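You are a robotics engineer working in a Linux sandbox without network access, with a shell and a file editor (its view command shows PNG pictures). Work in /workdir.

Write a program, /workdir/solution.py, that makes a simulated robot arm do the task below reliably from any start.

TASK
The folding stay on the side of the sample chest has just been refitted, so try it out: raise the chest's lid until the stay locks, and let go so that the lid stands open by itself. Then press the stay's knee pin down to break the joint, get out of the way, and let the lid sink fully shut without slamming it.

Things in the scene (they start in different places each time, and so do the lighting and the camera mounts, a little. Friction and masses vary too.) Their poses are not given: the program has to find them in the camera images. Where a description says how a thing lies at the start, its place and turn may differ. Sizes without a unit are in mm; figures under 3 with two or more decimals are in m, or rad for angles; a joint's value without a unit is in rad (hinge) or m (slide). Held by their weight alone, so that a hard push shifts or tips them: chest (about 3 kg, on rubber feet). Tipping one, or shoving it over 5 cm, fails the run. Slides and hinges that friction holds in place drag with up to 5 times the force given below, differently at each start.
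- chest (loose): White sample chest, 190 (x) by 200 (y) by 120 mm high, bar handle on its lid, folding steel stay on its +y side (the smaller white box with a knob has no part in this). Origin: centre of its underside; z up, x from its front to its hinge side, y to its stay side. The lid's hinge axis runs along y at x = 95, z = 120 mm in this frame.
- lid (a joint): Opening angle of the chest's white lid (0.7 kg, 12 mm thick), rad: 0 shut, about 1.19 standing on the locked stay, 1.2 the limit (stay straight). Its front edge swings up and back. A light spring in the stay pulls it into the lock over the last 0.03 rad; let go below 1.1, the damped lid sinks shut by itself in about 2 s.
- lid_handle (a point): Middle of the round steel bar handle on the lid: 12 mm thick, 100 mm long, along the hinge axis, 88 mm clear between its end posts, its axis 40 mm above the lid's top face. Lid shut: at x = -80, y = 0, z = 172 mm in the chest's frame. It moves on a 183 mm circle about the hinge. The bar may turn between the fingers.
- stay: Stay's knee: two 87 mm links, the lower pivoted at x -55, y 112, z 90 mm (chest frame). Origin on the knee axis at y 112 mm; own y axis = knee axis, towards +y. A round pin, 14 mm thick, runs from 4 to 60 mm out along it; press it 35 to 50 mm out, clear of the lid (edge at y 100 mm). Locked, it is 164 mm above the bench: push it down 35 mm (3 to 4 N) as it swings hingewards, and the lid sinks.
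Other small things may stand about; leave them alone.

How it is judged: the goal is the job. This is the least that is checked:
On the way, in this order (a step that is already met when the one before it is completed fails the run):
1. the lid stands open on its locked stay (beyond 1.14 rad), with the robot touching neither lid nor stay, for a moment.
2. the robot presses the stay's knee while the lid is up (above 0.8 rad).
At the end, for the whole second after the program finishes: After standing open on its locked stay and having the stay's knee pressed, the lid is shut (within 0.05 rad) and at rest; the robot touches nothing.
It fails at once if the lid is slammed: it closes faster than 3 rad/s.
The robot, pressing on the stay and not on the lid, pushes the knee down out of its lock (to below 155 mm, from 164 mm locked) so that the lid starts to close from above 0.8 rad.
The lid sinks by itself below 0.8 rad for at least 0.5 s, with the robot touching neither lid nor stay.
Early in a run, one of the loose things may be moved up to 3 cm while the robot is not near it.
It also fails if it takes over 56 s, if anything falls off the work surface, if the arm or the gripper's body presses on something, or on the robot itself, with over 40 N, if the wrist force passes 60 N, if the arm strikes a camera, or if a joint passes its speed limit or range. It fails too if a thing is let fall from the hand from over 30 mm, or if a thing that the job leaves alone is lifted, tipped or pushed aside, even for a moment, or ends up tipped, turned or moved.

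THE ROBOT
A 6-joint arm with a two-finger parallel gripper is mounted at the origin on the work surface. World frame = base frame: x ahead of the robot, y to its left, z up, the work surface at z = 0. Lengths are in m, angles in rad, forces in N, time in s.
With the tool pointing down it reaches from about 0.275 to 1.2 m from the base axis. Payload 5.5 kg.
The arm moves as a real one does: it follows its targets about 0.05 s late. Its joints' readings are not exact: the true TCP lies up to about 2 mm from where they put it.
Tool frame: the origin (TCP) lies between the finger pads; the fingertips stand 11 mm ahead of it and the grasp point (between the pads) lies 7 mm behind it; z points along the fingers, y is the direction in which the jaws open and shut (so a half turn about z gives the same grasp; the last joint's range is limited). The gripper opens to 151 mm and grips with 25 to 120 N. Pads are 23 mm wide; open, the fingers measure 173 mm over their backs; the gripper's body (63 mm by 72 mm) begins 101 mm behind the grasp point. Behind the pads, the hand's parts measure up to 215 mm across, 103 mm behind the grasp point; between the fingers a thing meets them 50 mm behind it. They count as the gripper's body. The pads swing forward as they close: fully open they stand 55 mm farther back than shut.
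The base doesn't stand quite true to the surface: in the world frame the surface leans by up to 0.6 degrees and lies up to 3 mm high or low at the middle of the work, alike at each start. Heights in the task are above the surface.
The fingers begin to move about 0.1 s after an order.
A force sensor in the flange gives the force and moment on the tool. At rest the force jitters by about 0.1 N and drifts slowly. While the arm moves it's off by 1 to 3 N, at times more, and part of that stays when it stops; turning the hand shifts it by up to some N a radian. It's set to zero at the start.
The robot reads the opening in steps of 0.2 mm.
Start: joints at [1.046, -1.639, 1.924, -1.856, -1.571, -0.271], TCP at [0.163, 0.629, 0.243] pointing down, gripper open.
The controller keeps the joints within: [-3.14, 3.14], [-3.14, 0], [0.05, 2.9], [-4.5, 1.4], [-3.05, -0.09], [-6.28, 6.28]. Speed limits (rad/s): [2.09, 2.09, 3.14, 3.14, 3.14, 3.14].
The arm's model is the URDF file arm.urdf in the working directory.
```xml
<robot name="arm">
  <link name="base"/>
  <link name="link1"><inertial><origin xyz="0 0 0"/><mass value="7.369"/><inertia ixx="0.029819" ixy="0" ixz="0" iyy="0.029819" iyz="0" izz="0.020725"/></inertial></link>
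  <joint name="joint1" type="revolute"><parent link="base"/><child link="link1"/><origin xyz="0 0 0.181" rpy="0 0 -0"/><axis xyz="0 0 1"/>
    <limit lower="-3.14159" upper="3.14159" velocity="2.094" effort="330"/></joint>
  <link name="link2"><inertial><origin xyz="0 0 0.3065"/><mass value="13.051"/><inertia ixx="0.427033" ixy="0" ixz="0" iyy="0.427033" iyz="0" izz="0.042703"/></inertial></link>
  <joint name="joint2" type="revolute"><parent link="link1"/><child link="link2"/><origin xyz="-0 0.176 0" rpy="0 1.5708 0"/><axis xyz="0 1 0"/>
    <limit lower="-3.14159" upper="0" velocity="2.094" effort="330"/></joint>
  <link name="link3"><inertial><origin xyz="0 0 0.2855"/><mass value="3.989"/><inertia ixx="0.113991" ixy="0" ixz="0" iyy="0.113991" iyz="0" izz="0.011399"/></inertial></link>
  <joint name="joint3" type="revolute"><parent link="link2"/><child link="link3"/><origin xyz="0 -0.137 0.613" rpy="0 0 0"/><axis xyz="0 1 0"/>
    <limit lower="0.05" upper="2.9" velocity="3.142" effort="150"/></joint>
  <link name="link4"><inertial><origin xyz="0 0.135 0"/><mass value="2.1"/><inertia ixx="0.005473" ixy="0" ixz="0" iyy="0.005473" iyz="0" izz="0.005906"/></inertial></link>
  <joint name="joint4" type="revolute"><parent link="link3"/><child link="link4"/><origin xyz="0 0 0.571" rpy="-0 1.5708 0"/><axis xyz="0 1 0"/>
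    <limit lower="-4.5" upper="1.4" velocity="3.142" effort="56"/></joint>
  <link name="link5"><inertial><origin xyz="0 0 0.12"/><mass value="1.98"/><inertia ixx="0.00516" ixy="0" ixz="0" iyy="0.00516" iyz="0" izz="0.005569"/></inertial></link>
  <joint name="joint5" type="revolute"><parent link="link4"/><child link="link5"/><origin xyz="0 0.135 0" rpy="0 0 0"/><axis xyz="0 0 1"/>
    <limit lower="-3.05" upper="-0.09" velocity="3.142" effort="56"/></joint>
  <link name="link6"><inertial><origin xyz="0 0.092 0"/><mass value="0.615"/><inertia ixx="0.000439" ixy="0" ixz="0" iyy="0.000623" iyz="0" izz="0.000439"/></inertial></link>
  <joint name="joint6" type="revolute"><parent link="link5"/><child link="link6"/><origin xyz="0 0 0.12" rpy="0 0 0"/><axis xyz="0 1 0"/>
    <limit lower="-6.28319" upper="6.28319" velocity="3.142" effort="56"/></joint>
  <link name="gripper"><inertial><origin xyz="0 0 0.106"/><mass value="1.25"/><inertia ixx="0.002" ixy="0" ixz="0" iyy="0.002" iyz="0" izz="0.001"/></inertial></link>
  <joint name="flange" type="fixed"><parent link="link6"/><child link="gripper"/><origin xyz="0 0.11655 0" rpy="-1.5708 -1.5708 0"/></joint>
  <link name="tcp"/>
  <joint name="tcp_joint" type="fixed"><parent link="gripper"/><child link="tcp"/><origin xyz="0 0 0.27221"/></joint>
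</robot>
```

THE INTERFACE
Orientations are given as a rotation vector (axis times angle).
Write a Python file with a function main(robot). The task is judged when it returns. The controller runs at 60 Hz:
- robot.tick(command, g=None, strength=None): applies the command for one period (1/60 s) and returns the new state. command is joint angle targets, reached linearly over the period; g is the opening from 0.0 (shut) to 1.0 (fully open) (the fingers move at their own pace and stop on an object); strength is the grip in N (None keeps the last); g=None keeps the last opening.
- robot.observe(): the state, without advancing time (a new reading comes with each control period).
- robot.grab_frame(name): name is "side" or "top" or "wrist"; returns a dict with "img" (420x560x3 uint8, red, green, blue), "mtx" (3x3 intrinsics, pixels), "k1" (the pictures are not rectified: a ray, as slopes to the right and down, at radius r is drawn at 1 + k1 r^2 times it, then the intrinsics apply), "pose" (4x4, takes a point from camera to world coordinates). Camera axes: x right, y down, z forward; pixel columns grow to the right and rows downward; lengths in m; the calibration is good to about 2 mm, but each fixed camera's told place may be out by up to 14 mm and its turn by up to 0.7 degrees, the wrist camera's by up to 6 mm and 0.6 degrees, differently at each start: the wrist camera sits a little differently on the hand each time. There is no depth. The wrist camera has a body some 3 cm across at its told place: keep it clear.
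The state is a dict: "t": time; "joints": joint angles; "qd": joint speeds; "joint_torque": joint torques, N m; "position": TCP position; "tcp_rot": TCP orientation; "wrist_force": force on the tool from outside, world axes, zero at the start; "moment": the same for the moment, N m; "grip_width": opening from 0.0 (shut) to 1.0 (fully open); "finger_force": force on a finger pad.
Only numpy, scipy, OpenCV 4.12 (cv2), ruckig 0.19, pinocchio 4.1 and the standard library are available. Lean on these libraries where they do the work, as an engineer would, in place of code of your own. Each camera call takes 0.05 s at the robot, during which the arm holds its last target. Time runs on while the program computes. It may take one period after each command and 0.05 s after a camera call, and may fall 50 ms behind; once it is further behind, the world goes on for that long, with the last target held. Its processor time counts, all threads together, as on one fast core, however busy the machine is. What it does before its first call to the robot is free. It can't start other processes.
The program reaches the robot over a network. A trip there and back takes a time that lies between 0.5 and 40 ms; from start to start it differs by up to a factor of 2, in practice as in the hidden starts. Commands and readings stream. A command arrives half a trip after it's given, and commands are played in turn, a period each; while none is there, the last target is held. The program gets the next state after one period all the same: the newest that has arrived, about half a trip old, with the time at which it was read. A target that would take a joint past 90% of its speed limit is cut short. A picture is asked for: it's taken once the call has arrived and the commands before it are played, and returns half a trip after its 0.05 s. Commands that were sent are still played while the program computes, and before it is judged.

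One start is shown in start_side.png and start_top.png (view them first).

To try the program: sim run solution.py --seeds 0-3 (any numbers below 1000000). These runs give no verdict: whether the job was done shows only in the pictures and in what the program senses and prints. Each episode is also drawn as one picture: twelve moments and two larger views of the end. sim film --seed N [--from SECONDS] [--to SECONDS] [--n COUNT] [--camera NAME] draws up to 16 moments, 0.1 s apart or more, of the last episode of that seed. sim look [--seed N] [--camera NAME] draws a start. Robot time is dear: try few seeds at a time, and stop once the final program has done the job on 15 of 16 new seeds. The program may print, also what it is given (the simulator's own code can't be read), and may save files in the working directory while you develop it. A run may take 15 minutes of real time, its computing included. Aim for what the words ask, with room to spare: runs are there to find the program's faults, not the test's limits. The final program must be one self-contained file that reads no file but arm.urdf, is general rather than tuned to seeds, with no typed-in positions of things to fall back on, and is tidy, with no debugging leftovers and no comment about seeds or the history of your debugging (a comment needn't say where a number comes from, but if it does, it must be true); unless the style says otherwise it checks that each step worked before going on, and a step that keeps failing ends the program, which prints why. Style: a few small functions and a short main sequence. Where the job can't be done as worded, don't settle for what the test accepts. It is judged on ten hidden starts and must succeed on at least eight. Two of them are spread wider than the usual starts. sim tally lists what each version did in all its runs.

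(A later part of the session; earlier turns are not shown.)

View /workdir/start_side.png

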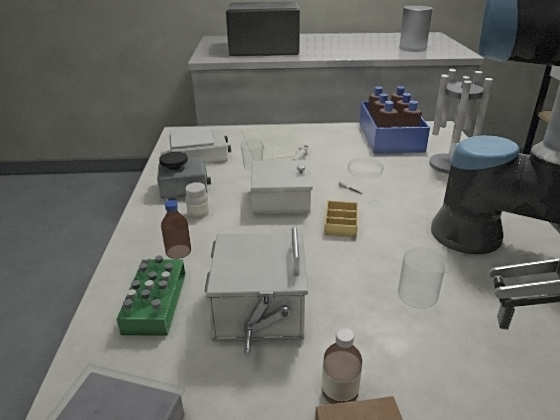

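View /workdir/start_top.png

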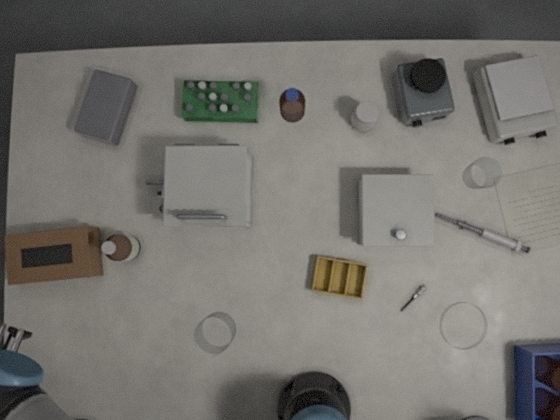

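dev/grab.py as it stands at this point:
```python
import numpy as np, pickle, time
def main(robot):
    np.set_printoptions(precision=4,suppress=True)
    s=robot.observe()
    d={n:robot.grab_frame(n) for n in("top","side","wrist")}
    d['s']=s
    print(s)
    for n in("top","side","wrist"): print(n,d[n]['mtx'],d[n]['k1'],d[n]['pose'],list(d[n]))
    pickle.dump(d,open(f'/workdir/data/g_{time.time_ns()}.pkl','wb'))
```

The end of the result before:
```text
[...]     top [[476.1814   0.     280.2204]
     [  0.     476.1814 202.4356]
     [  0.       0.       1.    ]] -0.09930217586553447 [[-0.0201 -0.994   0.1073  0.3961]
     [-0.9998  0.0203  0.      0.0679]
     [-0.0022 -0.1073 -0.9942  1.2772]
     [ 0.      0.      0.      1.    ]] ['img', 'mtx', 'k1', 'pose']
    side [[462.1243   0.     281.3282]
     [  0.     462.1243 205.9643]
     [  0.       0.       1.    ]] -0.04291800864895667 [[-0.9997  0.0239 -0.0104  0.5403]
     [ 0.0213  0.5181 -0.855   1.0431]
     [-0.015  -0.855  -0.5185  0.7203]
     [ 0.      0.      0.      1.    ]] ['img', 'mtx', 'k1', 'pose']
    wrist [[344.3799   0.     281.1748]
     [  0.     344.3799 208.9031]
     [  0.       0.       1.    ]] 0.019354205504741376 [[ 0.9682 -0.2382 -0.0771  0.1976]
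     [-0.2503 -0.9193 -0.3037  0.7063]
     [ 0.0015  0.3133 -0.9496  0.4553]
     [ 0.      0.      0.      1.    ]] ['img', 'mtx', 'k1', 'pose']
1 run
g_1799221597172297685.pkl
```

```bash
cd /workdir; sed -i '/print(s)/d;/print(n,/d' dev/grab.py; sim run dev/grab.py --seeds 2-13 | grep -c ran; ls data pics; python3 -c "
import pickle,glob,cv2,numpy as np
np.set_printoptions(precision=4,suppress=True,linewidth=200)
from scipy.spatial.transform import Rotation as R
ims=[]
for f in sorted(glob.glob('data/g_*')):
    d=pickle.load(open(f,'rb'));s=d['s']
    T=np.eye(4);T[:3,:3]=R.from_rotvec(s['tcp_rot']).as_matrix();T[:3,3]=s['position']
    X=np.linalg.inv(T)@d['wrist']['pose']
    print(d['top']['pose'][:3,3],d['top']['mtx'][0,0],d['side']['pose'][:3,3],X[:3,3],X[:3,2],d['wrist']['mtx'][0,0],d['wrist']['k1'])
    ims.append(d['top']['img'][...,::-1])
cv2.imwrite('a.png',np.vstack([np.hstack(ims[i:i+3]) for i in (1,4,7,10)]))
"
```

View /workdir/a.png

```text
12
data:
g_1799221597172297685.pkl
g_1799221640826131583.pkl
g_1799221640840882221.pkl
g_1799221640898850427.pkl
g_1799221641154087323.pkl
g_1799221645939398465.pkl
g_1799221647967261989.pkl
g_1799221648011360212.pkl
g_1799221648621382817.pkl
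g_1799221651954576022.pkl
g_1799221654042255840.pkl
g_1799221654417724851.pkl
g_1799221655014090477.pkl

pics:
look_1.png
look_10.png
look_11.png
look_12.png
look_13.png
look_2.png
look_3.png
look_4.png
look_5.png
look_6.png
look_7.png
look_8.png
look_9.png
[0.3961 0.0679 1.2772] 476.181357923856 [0.5403 1.0431 0.7203] [ 0.0833  0.014  -0.2123] [-0.3133  0.0017  0.9496] 344.3799100788081 0.019354205504741376
[0.4144 0.0806 1.2929] 476.181357923856 [0.5396 1.0512 0.7439] [ 0.0833  0.014  -0.2123] [-0.3133  0.0016  0.9496] 344.3799100788081 0.019354205504741376
[0.4275 0.0651 1.29  ] 476.181357923856 [0.5202 1.0607 0.7083] [ 0.0833  0.014  -0.2123] [-0.3133  0.0017  0.9496] 344.3799100788081 0.019354205504741376
[0.412  0.0765 1.2658] 476.181357923856 [0.5183 1.0398 0.7288] [ 0.0833  0.014  -0.2123] [-0.3133  0.0016  0.9496] 344.3799100788081 0.019354205504741376
[0.4003 0.0544 1.2748] 476.181357923856 [0.5553 1.0122 0.735 ] [ 0.0833  0.014  -0.2123] [-0.3133  0.0017  0.9496] 344.3799100788081 0.019354205504741376
[0.4353 0.0526 1.2739] 476.181357923856 [0.5378 1.0388 0.7237] [ 0.0833  0.014  -0.2123] [-0.3133  0.0016  0.9496] 344.3799100788081 0.019354205504741376
[0.4314 0.0699 1.2802] 476.181357923856 [0.5522 1.0273 0.749 ] [ 0.0833  0.014  -0.2123] [-0.3133  0.0017  0.9496] 344.3799100788081 0.019354205504741376
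[0.3931 0.0547 1.2621] 476.181357923856 [0.5212 1.0301 0.7286] [ 0.0833  0.014  -0.2123] [-0.3133  0.0016  0.9496] 344.3799100788081 0.019354205504741376
[0.4166 0.0694 1.2852] 476.181357923856 [0.5525 1.0484 0.7239] [ 0.0833  0.014  -0.2123] [-0.3133  0.0016  0.9496] 344.3799100788081 0.019354205504741376
[0.4386 0.053  1.2873] 476.181357923856 [0.5551 1.0566 0.7467] [ 0.0833  0.014  -0.2123] [-0.3133  0.0017  0.9496] 344.3799100788081 0.019354205504741376
[0.4154 0.075  1.2695] 476.181357923856 [0.5212 1.0516 0.7434] [ 0.0833  0.014  -0.2123] [-0.3133  0.0017  0.9496] 344.3799100788081 0.019354205504741376
[0.4037 0.0574 1.2904] 476.181357923856 [0.5505 1.0266 0.7552] [ 0.0833  0.014  -0.2123] [-0.3134  0.0016  0.9496] 344.3799100788081 0.019354205504741376
[0.4361 0.0653 1.2894] 476.181357923856 [0.5288 1.0349 0.7426] [ 0.0833  0.014  -0.2123] [-0.3133  0.0017  0.9496] 344.3799100788081 0.019354205504741376
```

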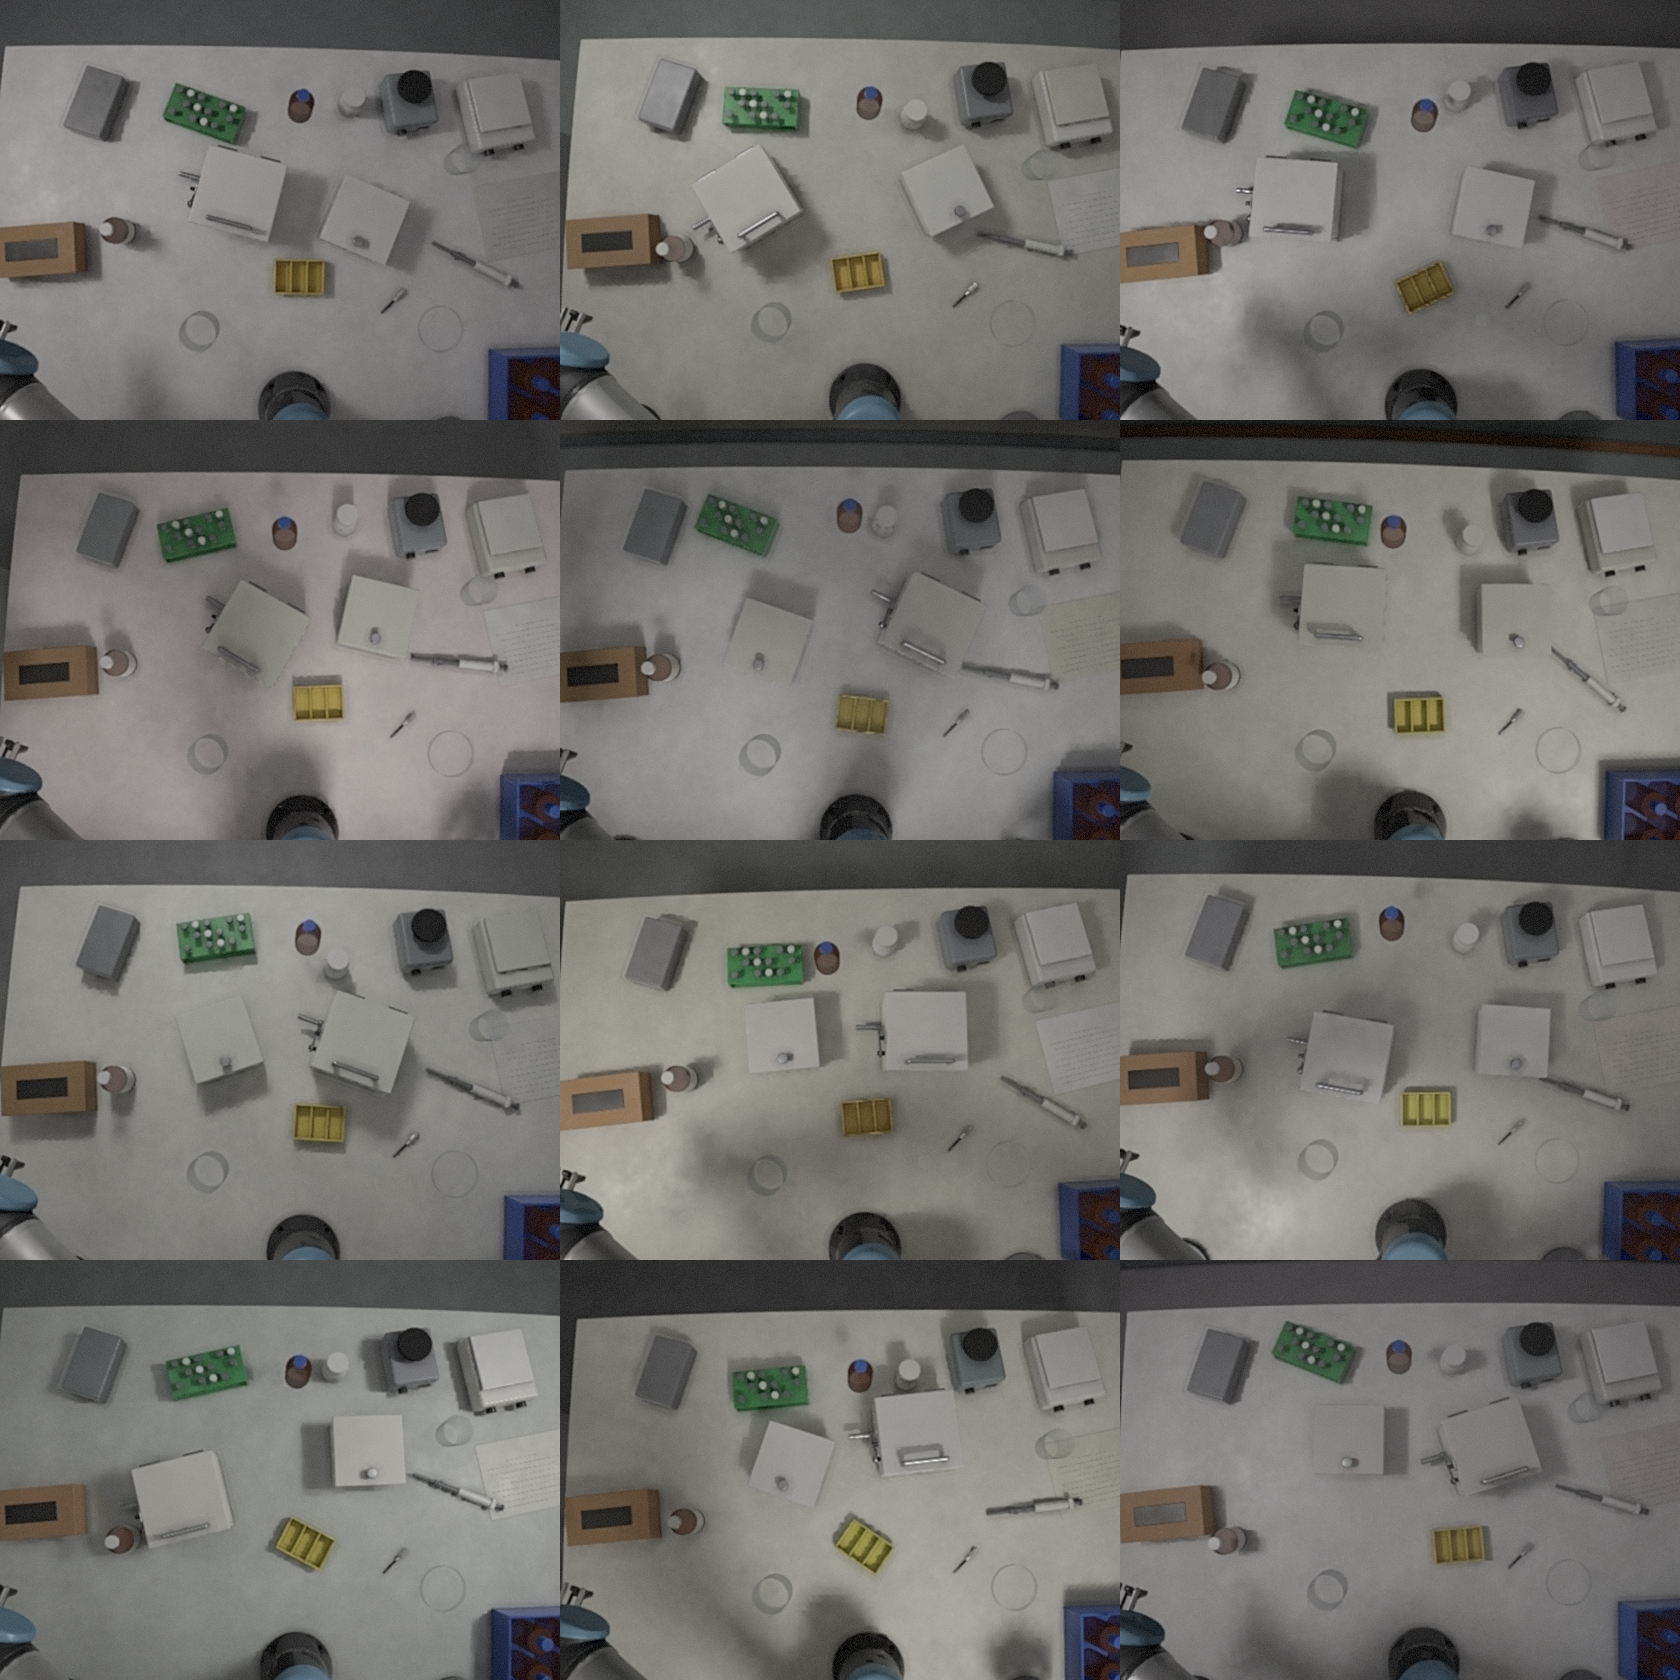

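```bash
cd /workdir; cat > dev/coarse.py <<'E'
import numpy as np, cv2
def project(frame, pts, pose=None):
    pose = frame["pose"] if pose is None else pose
    c = (pts - pose[:3, 3]) @ pose[:3, :3]
    s = c[..., :2] / c[..., 2:]
    s = s * (1 + frame["k1"] * (s * s).sum(-1, keepdims=True))
    return s * frame["mtx"].diagonal()[:2] + frame["mtx"][:2, 2]

def find_chest(frame):
    cell, n = 0.003, 400
    cam = frame["pose"]
    mid = cam[:2, 3] - cam[:2, 2] * cam[2, 3] / cam[2, 2]
    ax = (np.arange(n) - (n - 1) / 2) * cell
    gx, gy = np.meshgrid(ax, ax)
    grey = np.log(cv2.GaussianBlur(frame["img"].astype(np.float32).mean(2), (0, 0), 0.7) + 10)
    def plan(z):
        uv = project(frame, np.dstack([gx + mid[0], gy + mid[1], np.full_like(gx, z)])).astype(np.float32)
        return cv2.remap(grey, uv, None, cv2.INTER_LINEAR, borderMode=cv2.BORDER_REPLICATE)
    plans = [plan(z) for z in (0.132, 0.172, 0.04)]
    def box(im, x, y, w, h):
        im = cv2.blur(im, (max(1, round(w / cell)), max(1, round(h / cell))))
        return np.roll(im, (-round(y / cell), -round(x / cell)), (0, 1))
    def edges(im, cap):
        dx, dy = (np.abs(cv2.Sobel(im, -1, a, 1 - a, scale=1 / 8)) for a in (1, 0))
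        return np.clip((dx - dy) / cap, -1, 1)
    res = []
    for yaw in range(0, 360, 3):
        M = cv2.getRotationMatrix2D(((n - 1) / 2,) * 2, yaw, 1)
        lid, bar, pin = (edges(cv2.warpAffine(p, M, (n, n), borderMode=cv2.BORDER_REPLICATE), c) for p, c in zip(plans, (0.015, 0.04, 0.04)))
        sides = [box(lid, s * 0.095, 0, 0.006, 0.19) for s in (-1, 1)] + [-box(lid, 0, s * 0.1, 0.18, 0.006) for s in (-1, 1)]
        score = sum(sides) / 2 + 1.5*box(bar, -0.08, 0, 0.018, 0.095) + 0.7*box(pin, 0.015, 0.15, 0.025, 0.04) - 2 * box(np.abs(lid), 0.025, 0, 0.11, 0.16)
        _, top, _, at = cv2.minMaxLoc(score)
        xy = (cv2.invertAffineTransform(M) @ [*at, 1] - (n - 1) / 2) * cell + mid
        res.append((top, *xy, np.radians((yaw+180)%360-180)))
    return sorted(res, reverse=True)
if __name__=="__main__":
    import pickle,glob,time
    ims=[]
    for f in sorted(glob.glob('data/g_*')):
        d=pickle.load(open(f,'rb'));t=time.process_time();r=np.array(find_chest(d['top']));t=time.process_time()-t
        b=r[0];o=[a for a in r if np.hypot(*(a[1:3]-b[1:3]))>.04 or abs(a[3]-b[3])>.3][0]
        print(b.round(3),o.round(3),round(t,2))
E
python3 dev/coarse.py
```

```text
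[ 2.865  0.566 -0.236  0.209] [ 2.037  0.807 -0.535  3.037] 1.54
[ 3.129  0.565  0.154 -0.262] [2.251 0.256 0.719 2.932] 1.4
[3.346 0.521 0.303 0.576] [2.002 0.529 0.28  2.147] 1.45
[ 2.843  0.537  0.307 -0.105] [2.273 0.542 0.303 3.037] 1.36
[ 1.94   0.805 -0.554  2.985] [ 1.901  0.541 -0.155 -1.833] 1.36
[ 2.686  0.538 -0.186 -0.471] [2.17  0.644 0.372 2.775] 1.32
[ 2.221  0.569  0.176 -0.052] [ 2.195  0.825 -0.638  2.932] 1.28
[ 3.142  0.541 -0.128 -0.314] [ 1.931  0.829 -0.543  3.089] 1.29
[ 2.902  0.571 -0.157 -0.052] [ 2.264  0.579 -0.156 -3.142] 1.29
[ 2.542  0.477  0.176 -0.157] [ 2.2    0.816 -0.595  2.985] 1.34
[2.732 0.441 0.302 0.262] [ 2.233  0.558 -0.148 -1.518] 1.33
[ 2.931  0.602 -0.125  0.105] [ 1.987  0.596 -0.102 -1.414] 1.31
[ 2.641  0.578 -0.156  0.314] [ 2.049  0.695  0.373 -2.042] 1.31
```

```bash
cd /workdir; cat > dev/arm.py <<'E'
import numpy as np, pinocchio as pin
from ruckig import InputParameter, Ruckig, Trajectory
from scipy.spatial.transform import Rotation
DT = 1 / 60
def pose_of(xyz, rotvec=(0, 0, 0)):
    pose = np.eye(4)
    pose[:3, :3] = Rotation.from_rotvec(rotvec).as_matrix()
    pose[:3, 3] = xyz
    return pose
def profile(start, goal, speed, accel):
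    n = len(start)
    ask, path = InputParameter(n), Trajectory(n)
    ask.current_position, ask.target_position = list(start), list(goal)
    ask.max_velocity, ask.max_acceleration, ask.max_jerk = [speed] * n, [accel] * n, [6 * accel] * n
    Ruckig(n).calculate(ask, path)
    return [np.array(path.at_time(min(t, path.duration))[0]) for t in np.arange(DT, path.duration + 1.5*DT, DT)]
class Arm:
    def __init__(self, robot):
        self.model = pin.buildModelFromUrdf("arm.urdf")
        self.data = self.model.createData()
        self.tcp = self.model.getFrameId("tcp")
        self.robot = robot
        self.state = robot.observe()
        self.q = np.array(self.state["joints"])
    def fk(self, q):
        pin.framesForwardKinematics(self.model, self.data, q)
        return self.data.oMf[self.tcp].homogeneous.copy()
    def ik(self, pose):
        q = self.q.copy()
        for _ in range(100):
            err = pin.log6(pin.SE3(np.linalg.inv(self.fk(q)) @ pose)).vector
            if np.abs(err).max() < 1e-6:
                return q
            step = np.linalg.solve(pin.computeFrameJacobian(self.model, self.data, q, self.tcp), err)
            q += step / max(1, np.abs(step).max() / 0.2)
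        raise RuntimeError("ik")
    def send(self, q, g=None):
        self.q = q
        self.state = self.robot.tick(q, g, 25)
    def wait(self, t, g=None):
        for _ in range(round(t / DT)): self.send(self.q, g)
    def swing(self, pose):
        for q in profile(self.q, self.ik(pose), 1.2, 3): self.send(q)
def hand(chest, xyz, turn=0, tilt=(0,0,0)):
    down = np.eye(4); down[:3,:3]=[[0,1,0],[1,0,0],[0,0,-1]]
    return chest @ pose_of(xyz, tilt) @ pose_of((0,0,0),(0,0,turn)) @ down
E
cat > dev/m1.py <<'E'
import pickle,time
def main(robot):
    arm=Arm(robot)
    d={n:robot.grab_frame(n) for n in("top","side")}
    _,x,y,a=find_chest(d['top'])[0]
    C=pose_of((x,y,0),(0,0,a));d['C']=C;d['w']=[]
    arm.swing(pose_of((0,0,.1))@arm.fk(arm.q))
    for xyz,turn,tilt in [((0,0,.33),0,(0,0,0)),((0,0,.31),np.pi/2,(0,0,0)),((0,0.12,.26),0,(-.5,0,0)),((-.03,0,.30),-np.pi/2,(0,-.1,0)),((-.07,0,.24),0,(0,.26,0))]:
        arm.swing(hand(C,xyz,turn,tilt));arm.wait(.3)
        f=robot.grab_frame('wrist');f['s']=robot.observe();d['w'].append(f);print(f['s']['t'],f['s']['wrist_force'],f['s']['position']-arm.fk(arm.q)[:3,3])
    arm.wait(1.5,.25);d['g']=robot.grab_frame('wrist')
    pickle.dump(d,open(f'/workdir/data/w_{time.time_ns()}.pkl','wb'))
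E
(sed '/^if __name__/,$d' dev/coarse.py; cat dev/arm.py dev/m1.py) > dev/t1.py; sim run dev/t1.py --seeds 1-3
python3 -c "
import pickle,glob,cv2,numpy as np
r=[]
for f in sorted(glob.glob('data/w_*')):
    d=pickle.load(open(f,'rb'));ims=[w['img'][...,::-1] for w in d['w']+[d['g']]]
    r+=[np.hstack(ims[:3]),np.hstack(ims[3:])]
cv2.imwrite('a.png',np.vstack(r[:4]));cv2.imwrite('b.png',np.vstack(r[4:]))
"
```

View /workdir/a.png

```text
seed 1: ran (16.0 s, 0.68 s of it while the program computed)
  peaks (forces smoothed over 0.04 s; joint_speed as a share of its limit): {'wrist_N': 3.65, 'joint_speed': 0.43}
  printed:
    4.2917 [1.76361965 2.66655417 0.05036997] [-4.68730482e-06 -2.83805538e-06  6.71565203e-07]
    6.5583 [-1.18030632  9.48347817  0.10886141] [5.12295274e-06 1.35439729e-06 1.33437334e-06]
    9.1583 [1.2681055  4.61412427 1.29572213] [-2.12020176e-06  1.53995059e-06  2.16755058e-06]
    10.9917 [-5.24544254 -0.46470327 -0.7630867 ] [-5.81472836e-06 -4.07927328e-06 -6.54071255e-06]
    13.125 [ 2.66368086  2.55150032 -0.91350821] [ 2.34478107e-07 -2.31646058e-06 -3.27139888e-06]
seed 2: ran (15.47 s, 0.82 s of it while the program computed)
  peaks (forces smoothed over 0.04 s; joint_speed as a share of its limit): {'wrist_N': 3.58, 'joint_speed': 0.58}
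  printed:
    3.5 [ 0.65971727 -0.35619043  0.28912708] [-3.82470561e-06 -1.58131826e-06  4.45368673e-06]
    5.7583 [-1.30164527  2.8684018   0.67621764] [ 3.35528495e-06 -2.26032499e-06  1.73643943e-06]
    8.425 [0.21872266 0.18798543 0.45244483] [ 3.21280259e-06 -1.43265046e-06  6.29687193e-06]
    10.3083 [-2.57663901 -1.24188876 -0.76090651] [ 3.00953920e-06 -5.62016464e-06 -5.92309863e-06]
    12.6 [ 0.40200514 -0.65259169 -0.64286894] [ 2.99183932e-07 -9.35883885e-07  2.28070155e-06]
seed 3: ran (15.73 s, 0.78 s of it while the program computed)
  peaks (forces smoothed over 0.04 s; joint_speed as a share of its limit): {'wrist_N': 3.0, 'joint_speed': 0.38}
  printed:
    3.9083 [-1.79096567  0.46778626 -0.93853614] [-6.40932854e-07  4.29746654e-07  3.55843361e-06]
    6.175 [-2.29151501 -1.69143879 -0.23932017] [-3.72446959e-07 -1.01687687e-05  4.07904955e-06]
    8.875 [-1.37359784  0.08005535 -1.65197234] [ 2.97859633e-06 -1.09666828e-06  3.26671397e-06]
    10.6583 [ 0.05821483 -1.44539724 -0.69255196] [-2.14354517e-06  4.17020631e-06  7.86139558e-06]
    12.8583 [-1.38392602  0.48729937 -1.23912485] [ 2.02065699e-06 -1.15114646e-06 -4.47844071e-06]
seed 1 drawn, picture: /workdir/pics/film_16_1.png
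seed 2 drawn, picture: /workdir/pics/film_16_2.png
seed 3 drawn, picture: /workdir/pics/film_16_3.png
3 run
```

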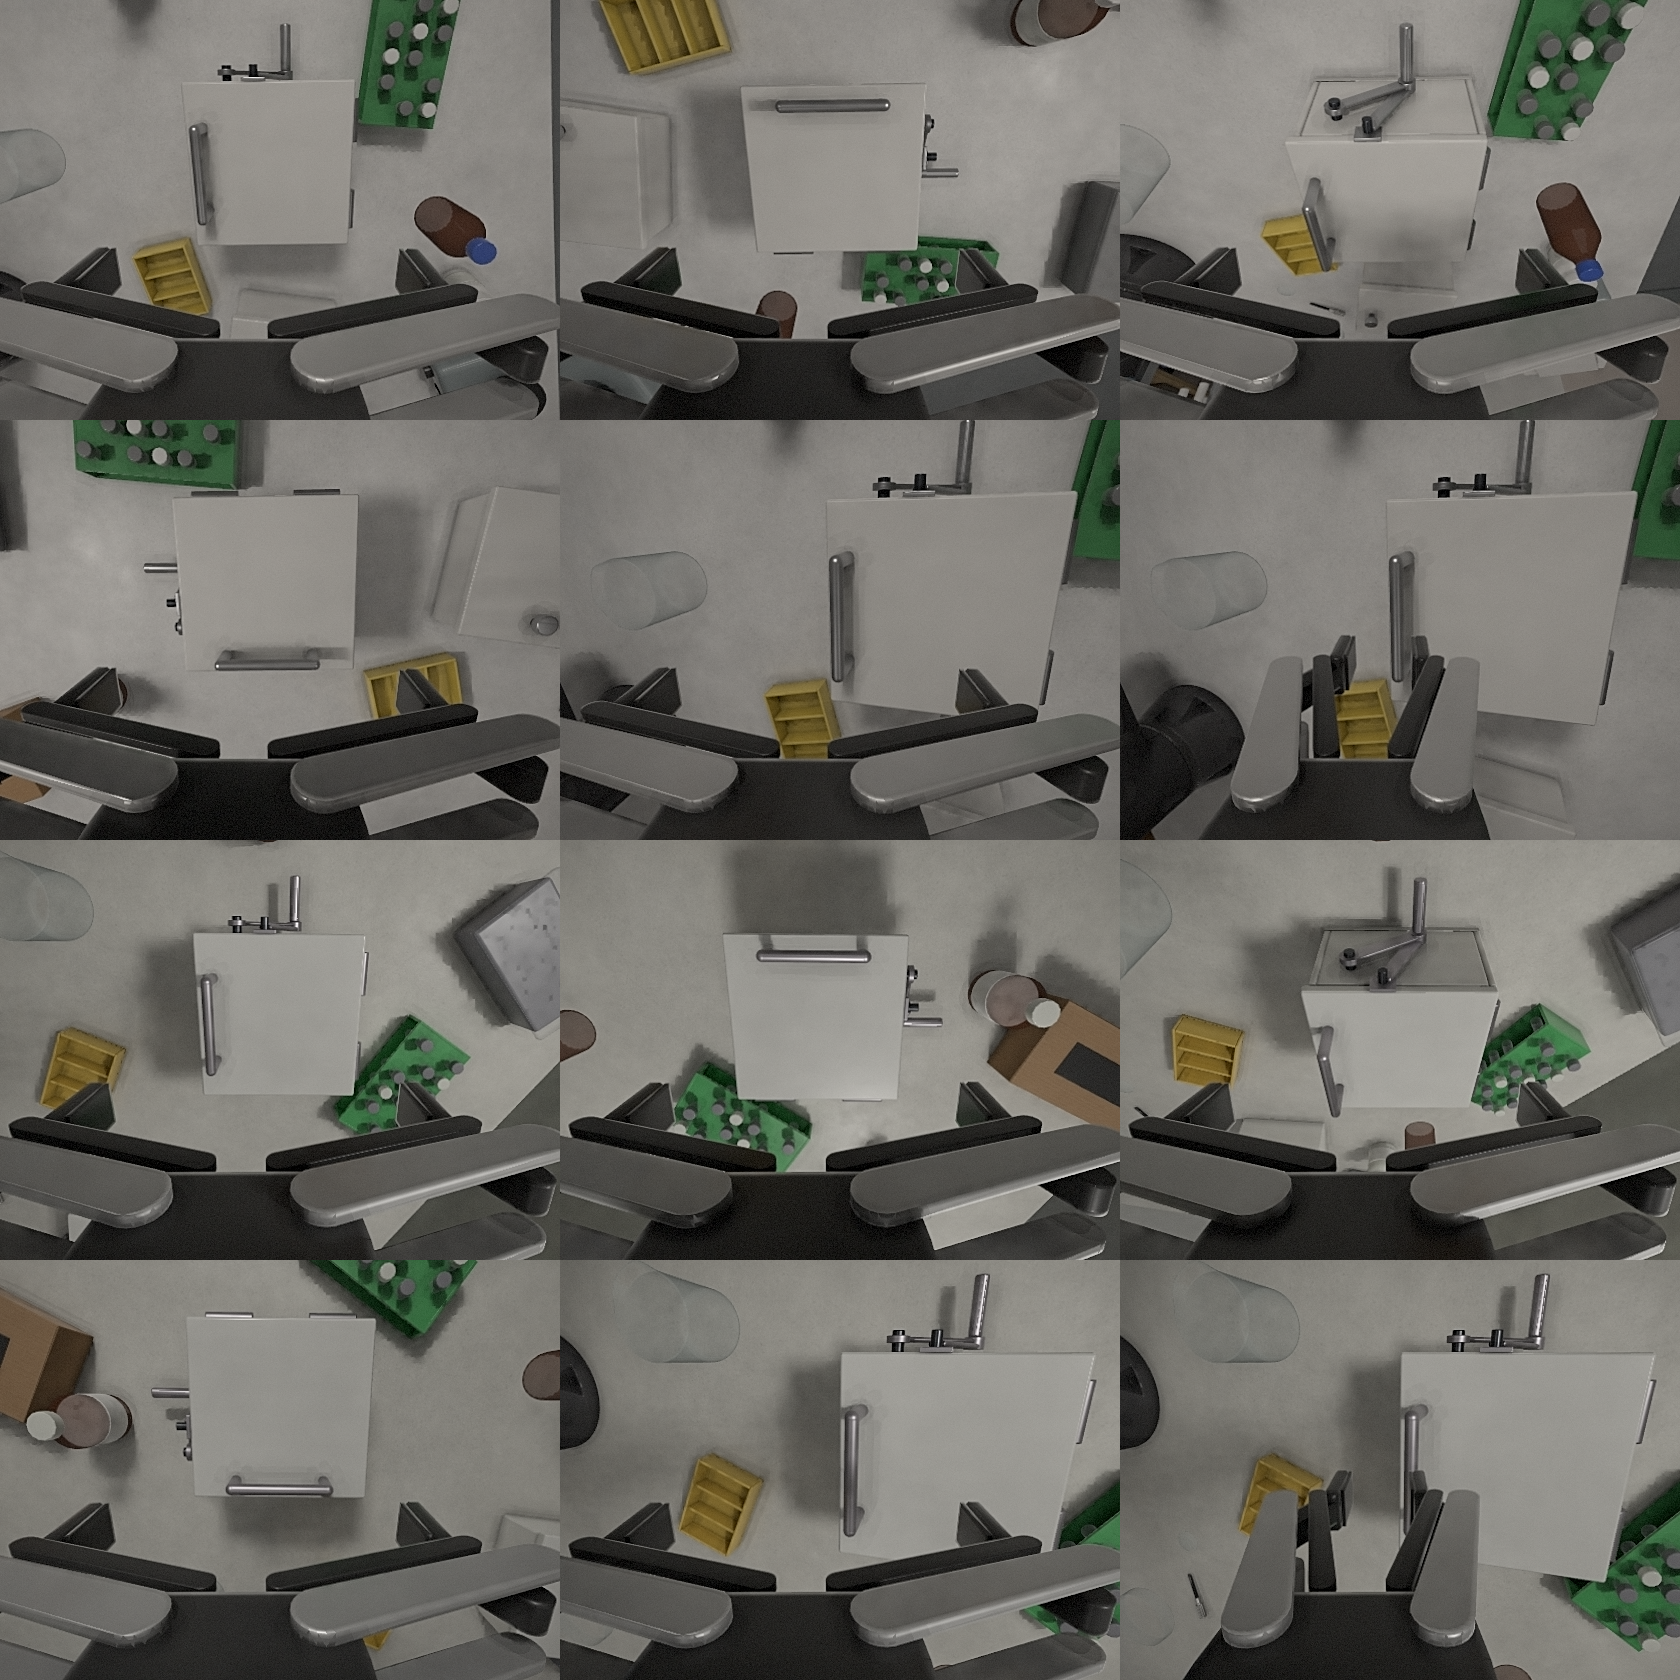

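```bash
cd /workdir; cat > dev/fit.py <<'E'
import numpy as np, cv2, pickle, glob, time, sys
sys.path.insert(0,'dev')
from coarse import project
from arm import pose_of
from scipy.optimize import least_squares
from scipy.ndimage import map_coordinates
np.set_printoptions(precision=2,suppress=True,linewidth=200)
def model(e):
    x0,x1,y0,y1=-.095+e[0],.095+e[1],-.1+e[2],.1+e[3];z=.132
    rods=[((x0,y0,z),(x0,y1,z),0,6),((x1,y0,z),(x1,y1,z),0,6),((x0,y0,z),(x1,y0,z),0,6),((x0,y1,z),(x1,y1,z),0,6),
     ((-.08,-.04,.172),(-.08,.04,.172),.006,4),((.022+e[4],.128,.047+e[5]),(.022+e[4],.168,.047+e[5]),.007,2)]
    A=[];B=[];R=[]
    for a,b,r,n in rods:
        p=np.linspace(a,b,n+1);A+=list(p[:-1]);B+=list(p[1:]);R+=[r]*n
    return np.array(A),np.array(B),np.array(R)
def unpack(p,C): return C@pose_of(p[:3],p[3:6]),pose_of(p[6:9],p[9:12])
def tf(T,p): return p@T[:3,:3].T+T[:3,3]
def measure(f,cam,C,mod,reach):
    A,B,R=mod
    a,b=project(f,tf(C,A),cam),project(f,tf(C,B),cam)
    mid=tf(C,(A+B)/2);m=project(f,mid,cam)
    t=(b-a)/np.linalg.norm(b-a,axis=1)[:,None];n=t[:,::-1]*[1,-1]
    side=np.cross(tf(C,B)-tf(C,A),mid-cam[:3,3]);side/=np.linalg.norm(side,axis=1)[:,None]
    w=np.abs(((project(f,mid+side*R[:,None],cam)-m)*n).sum(1))
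    off=np.arange(-reach,reach+.01,.25)
    line=m[:,None]+np.linspace(-.45,.45,12)[None,:,None]*(b-a)[:,None]
    def slope(d):
        def at(k):
            uv=(line[:,None]+((off[None]+d[:,None]+k)[...,None]*n[:,None])[:,:,None]).astype(np.float32)
            return cv2.remap(f['log'],uv.reshape(-1,12,2),None,cv2.INTER_LINEAR,borderMode=cv2.BORDER_REPLICATE).mean(1).reshape(len(A),len(off),3)
        return at(.5)-at(-.5)
    o,i=slope(w),slope(-w)
    s=np.where(R[:,None]>0,(o-i).mean(2)/2,np.linalg.norm(o,axis=2)/3**.5)
    k=(s*np.exp(-.5*(off/reach)**2*2)).argmax(1);st=s[np.arange(len(A)),k]
    hit=m+n*off[k][:,None]
    ok=(st>.008)&(k>0)&(k<len(off)-1)&(hit>5).all(1)&(hit[:,0]<555)&((hit[:,1]<235)|((abs(hit[:,0]-255)<120)&(hit[:,1]<300)))
    return hit,n,ok,st
def fit(fs,C,free=False,reaches=(16,10,6,3,2)):
    p=np.zeros(18);sig=np.array([.03,.03,.003,.007,.007,.1]+[.004]*3+[.007]*3+[.02 if free else 1e-5]*6)
    for f in fs: f['log']=np.log(cv2.GaussianBlur(f['img'].astype(np.float32),(0,0),.7)+10)
    for reach in reaches:
        T,X=unpack(p,C);ms=[measure(f,f['pose']@X,T,model(p[12:]),reach) for f in fs]
        def res(u):
            p=u*sig;T,X=unpack(p,C);A,B,_=model(p[12:]);mid=tf(T,(A+B)/2)
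            r=np.concatenate([((project(f,mid,f['pose']@X)-h)*n).sum(1)[ok] for f,(h,n,ok,_) in zip(fs,ms)])
            c=reach/6
            return np.r_[np.sign(r)*c*np.sqrt(np.log1p((r/c)**2))/.4,u]
        o=least_squares(res,p/sig,method='lm',max_nfev=150);p=o.x*sig
    return p,ms,o.fun[:-18]*.4,np.sqrt(np.diag(np.linalg.inv(o.jac.T@o.jac)))*sig
if __name__=="__main__":
  rows=[]
  for fn in sorted(glob.glob('data/w_*')):
    d=pickle.load(open(fn,'rb'))
    for free in(True,False):
        p,ms,r,sd=fit(d['w'],d['C'],free);print(p*1e3,len(r),np.median(abs(r)).round(2))
    print(' sd',sd*1e3)
    p,ms,r,sd=fit(d['w'],d['C'],True)
    T,X=unpack(p,d['C']);ims=[]
    for f,(h,n,ok,st) in zip(d['w'],ms):
        im=cv2.resize(f['img'][:300,100:,::-1],None,fx=1.5,fy=1.5,interpolation=cv2.INTER_CUBIC);A,B,_=model(p[12:]);P=lambda u:tuple((((u-[100,0]+.5)*1.5-.5)*16).astype(int))
        for a in project(f,tf(T,np.r_[A,B]),f['pose']@X): cv2.circle(im,P(a),16,(0,0,255),-1,16,4)
        for a in h[ok]: cv2.circle(im,P(a),16,(0,255,0),-1,16,4)
        ims.append(im)
    rows.append(np.hstack([ims[0],ims[2],ims[4]]))
  cv2.imwrite('a.png',np.vstack(rows))
E
python3 dev/fit.py
```

View /workdir/a.png

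```text
[  1.13   3.31   0.41  -8.67  -0.15  23.12  -1.53  -3.2   -1.63   4.59  -2.58  -9.06  -4.32  -0.91   1.39  -0.42  -4.59 -10.26] 145 0.21
[-1.36  4.9   1.34  1.99 13.35 25.6  -3.03 -2.51 -4.    5.37  0.96 -7.42 -0.    0.    0.   -0.   -0.   -0.  ] 141 0.27
 sd [0.35 0.36 0.42 3.03 2.55 2.42 0.71 0.87 0.47 2.19 1.78 2.2  0.01 0.01 0.01 0.01 0.01 0.01]
[ 14.23 -12.14  -0.37 -12.     6.83 -11.41   0.03   0.09   2.86   4.7    0.92   1.59  -4.79   0.66  -1.1   -3.94  -4.93  -2.14] 142 0.21
[ 10.23 -14.7   -1.95 -17.    18.36 -11.78   0.03   6.2    8.02  17.46  -5.46   6.8   -0.     0.    -0.     0.    -0.    -0.  ] 133 0.33
 sd [0.39 0.39 0.46 3.16 2.77 2.84 0.73 0.82 0.51 2.2  1.89 2.33 0.01 0.01 0.01 0.01 0.01 0.01]
[ 10.18 -10.3   -6.94  -9.47   1.31 -26.88  -4.09   7.72  -4.58  -3.72 -12.14  -3.22 -11.15   9.61   1.02  -2.55  -6.8   -8.86] 68 0.35
[  0.27  -5.64  -0.34  -8.68  11.34 -89.91   0.5    5.51 -11.44  -2.19 -13.13 -12.72  -0.    -0.    -0.     0.    -0.    -0.  ] 45 0.2
 sd [0.67 0.61 0.81 4.6  4.39 4.24 1.18 1.39 1.03 3.43 2.96 3.4  0.01 0.01 0.01 0.01 0.01 0.01]
```

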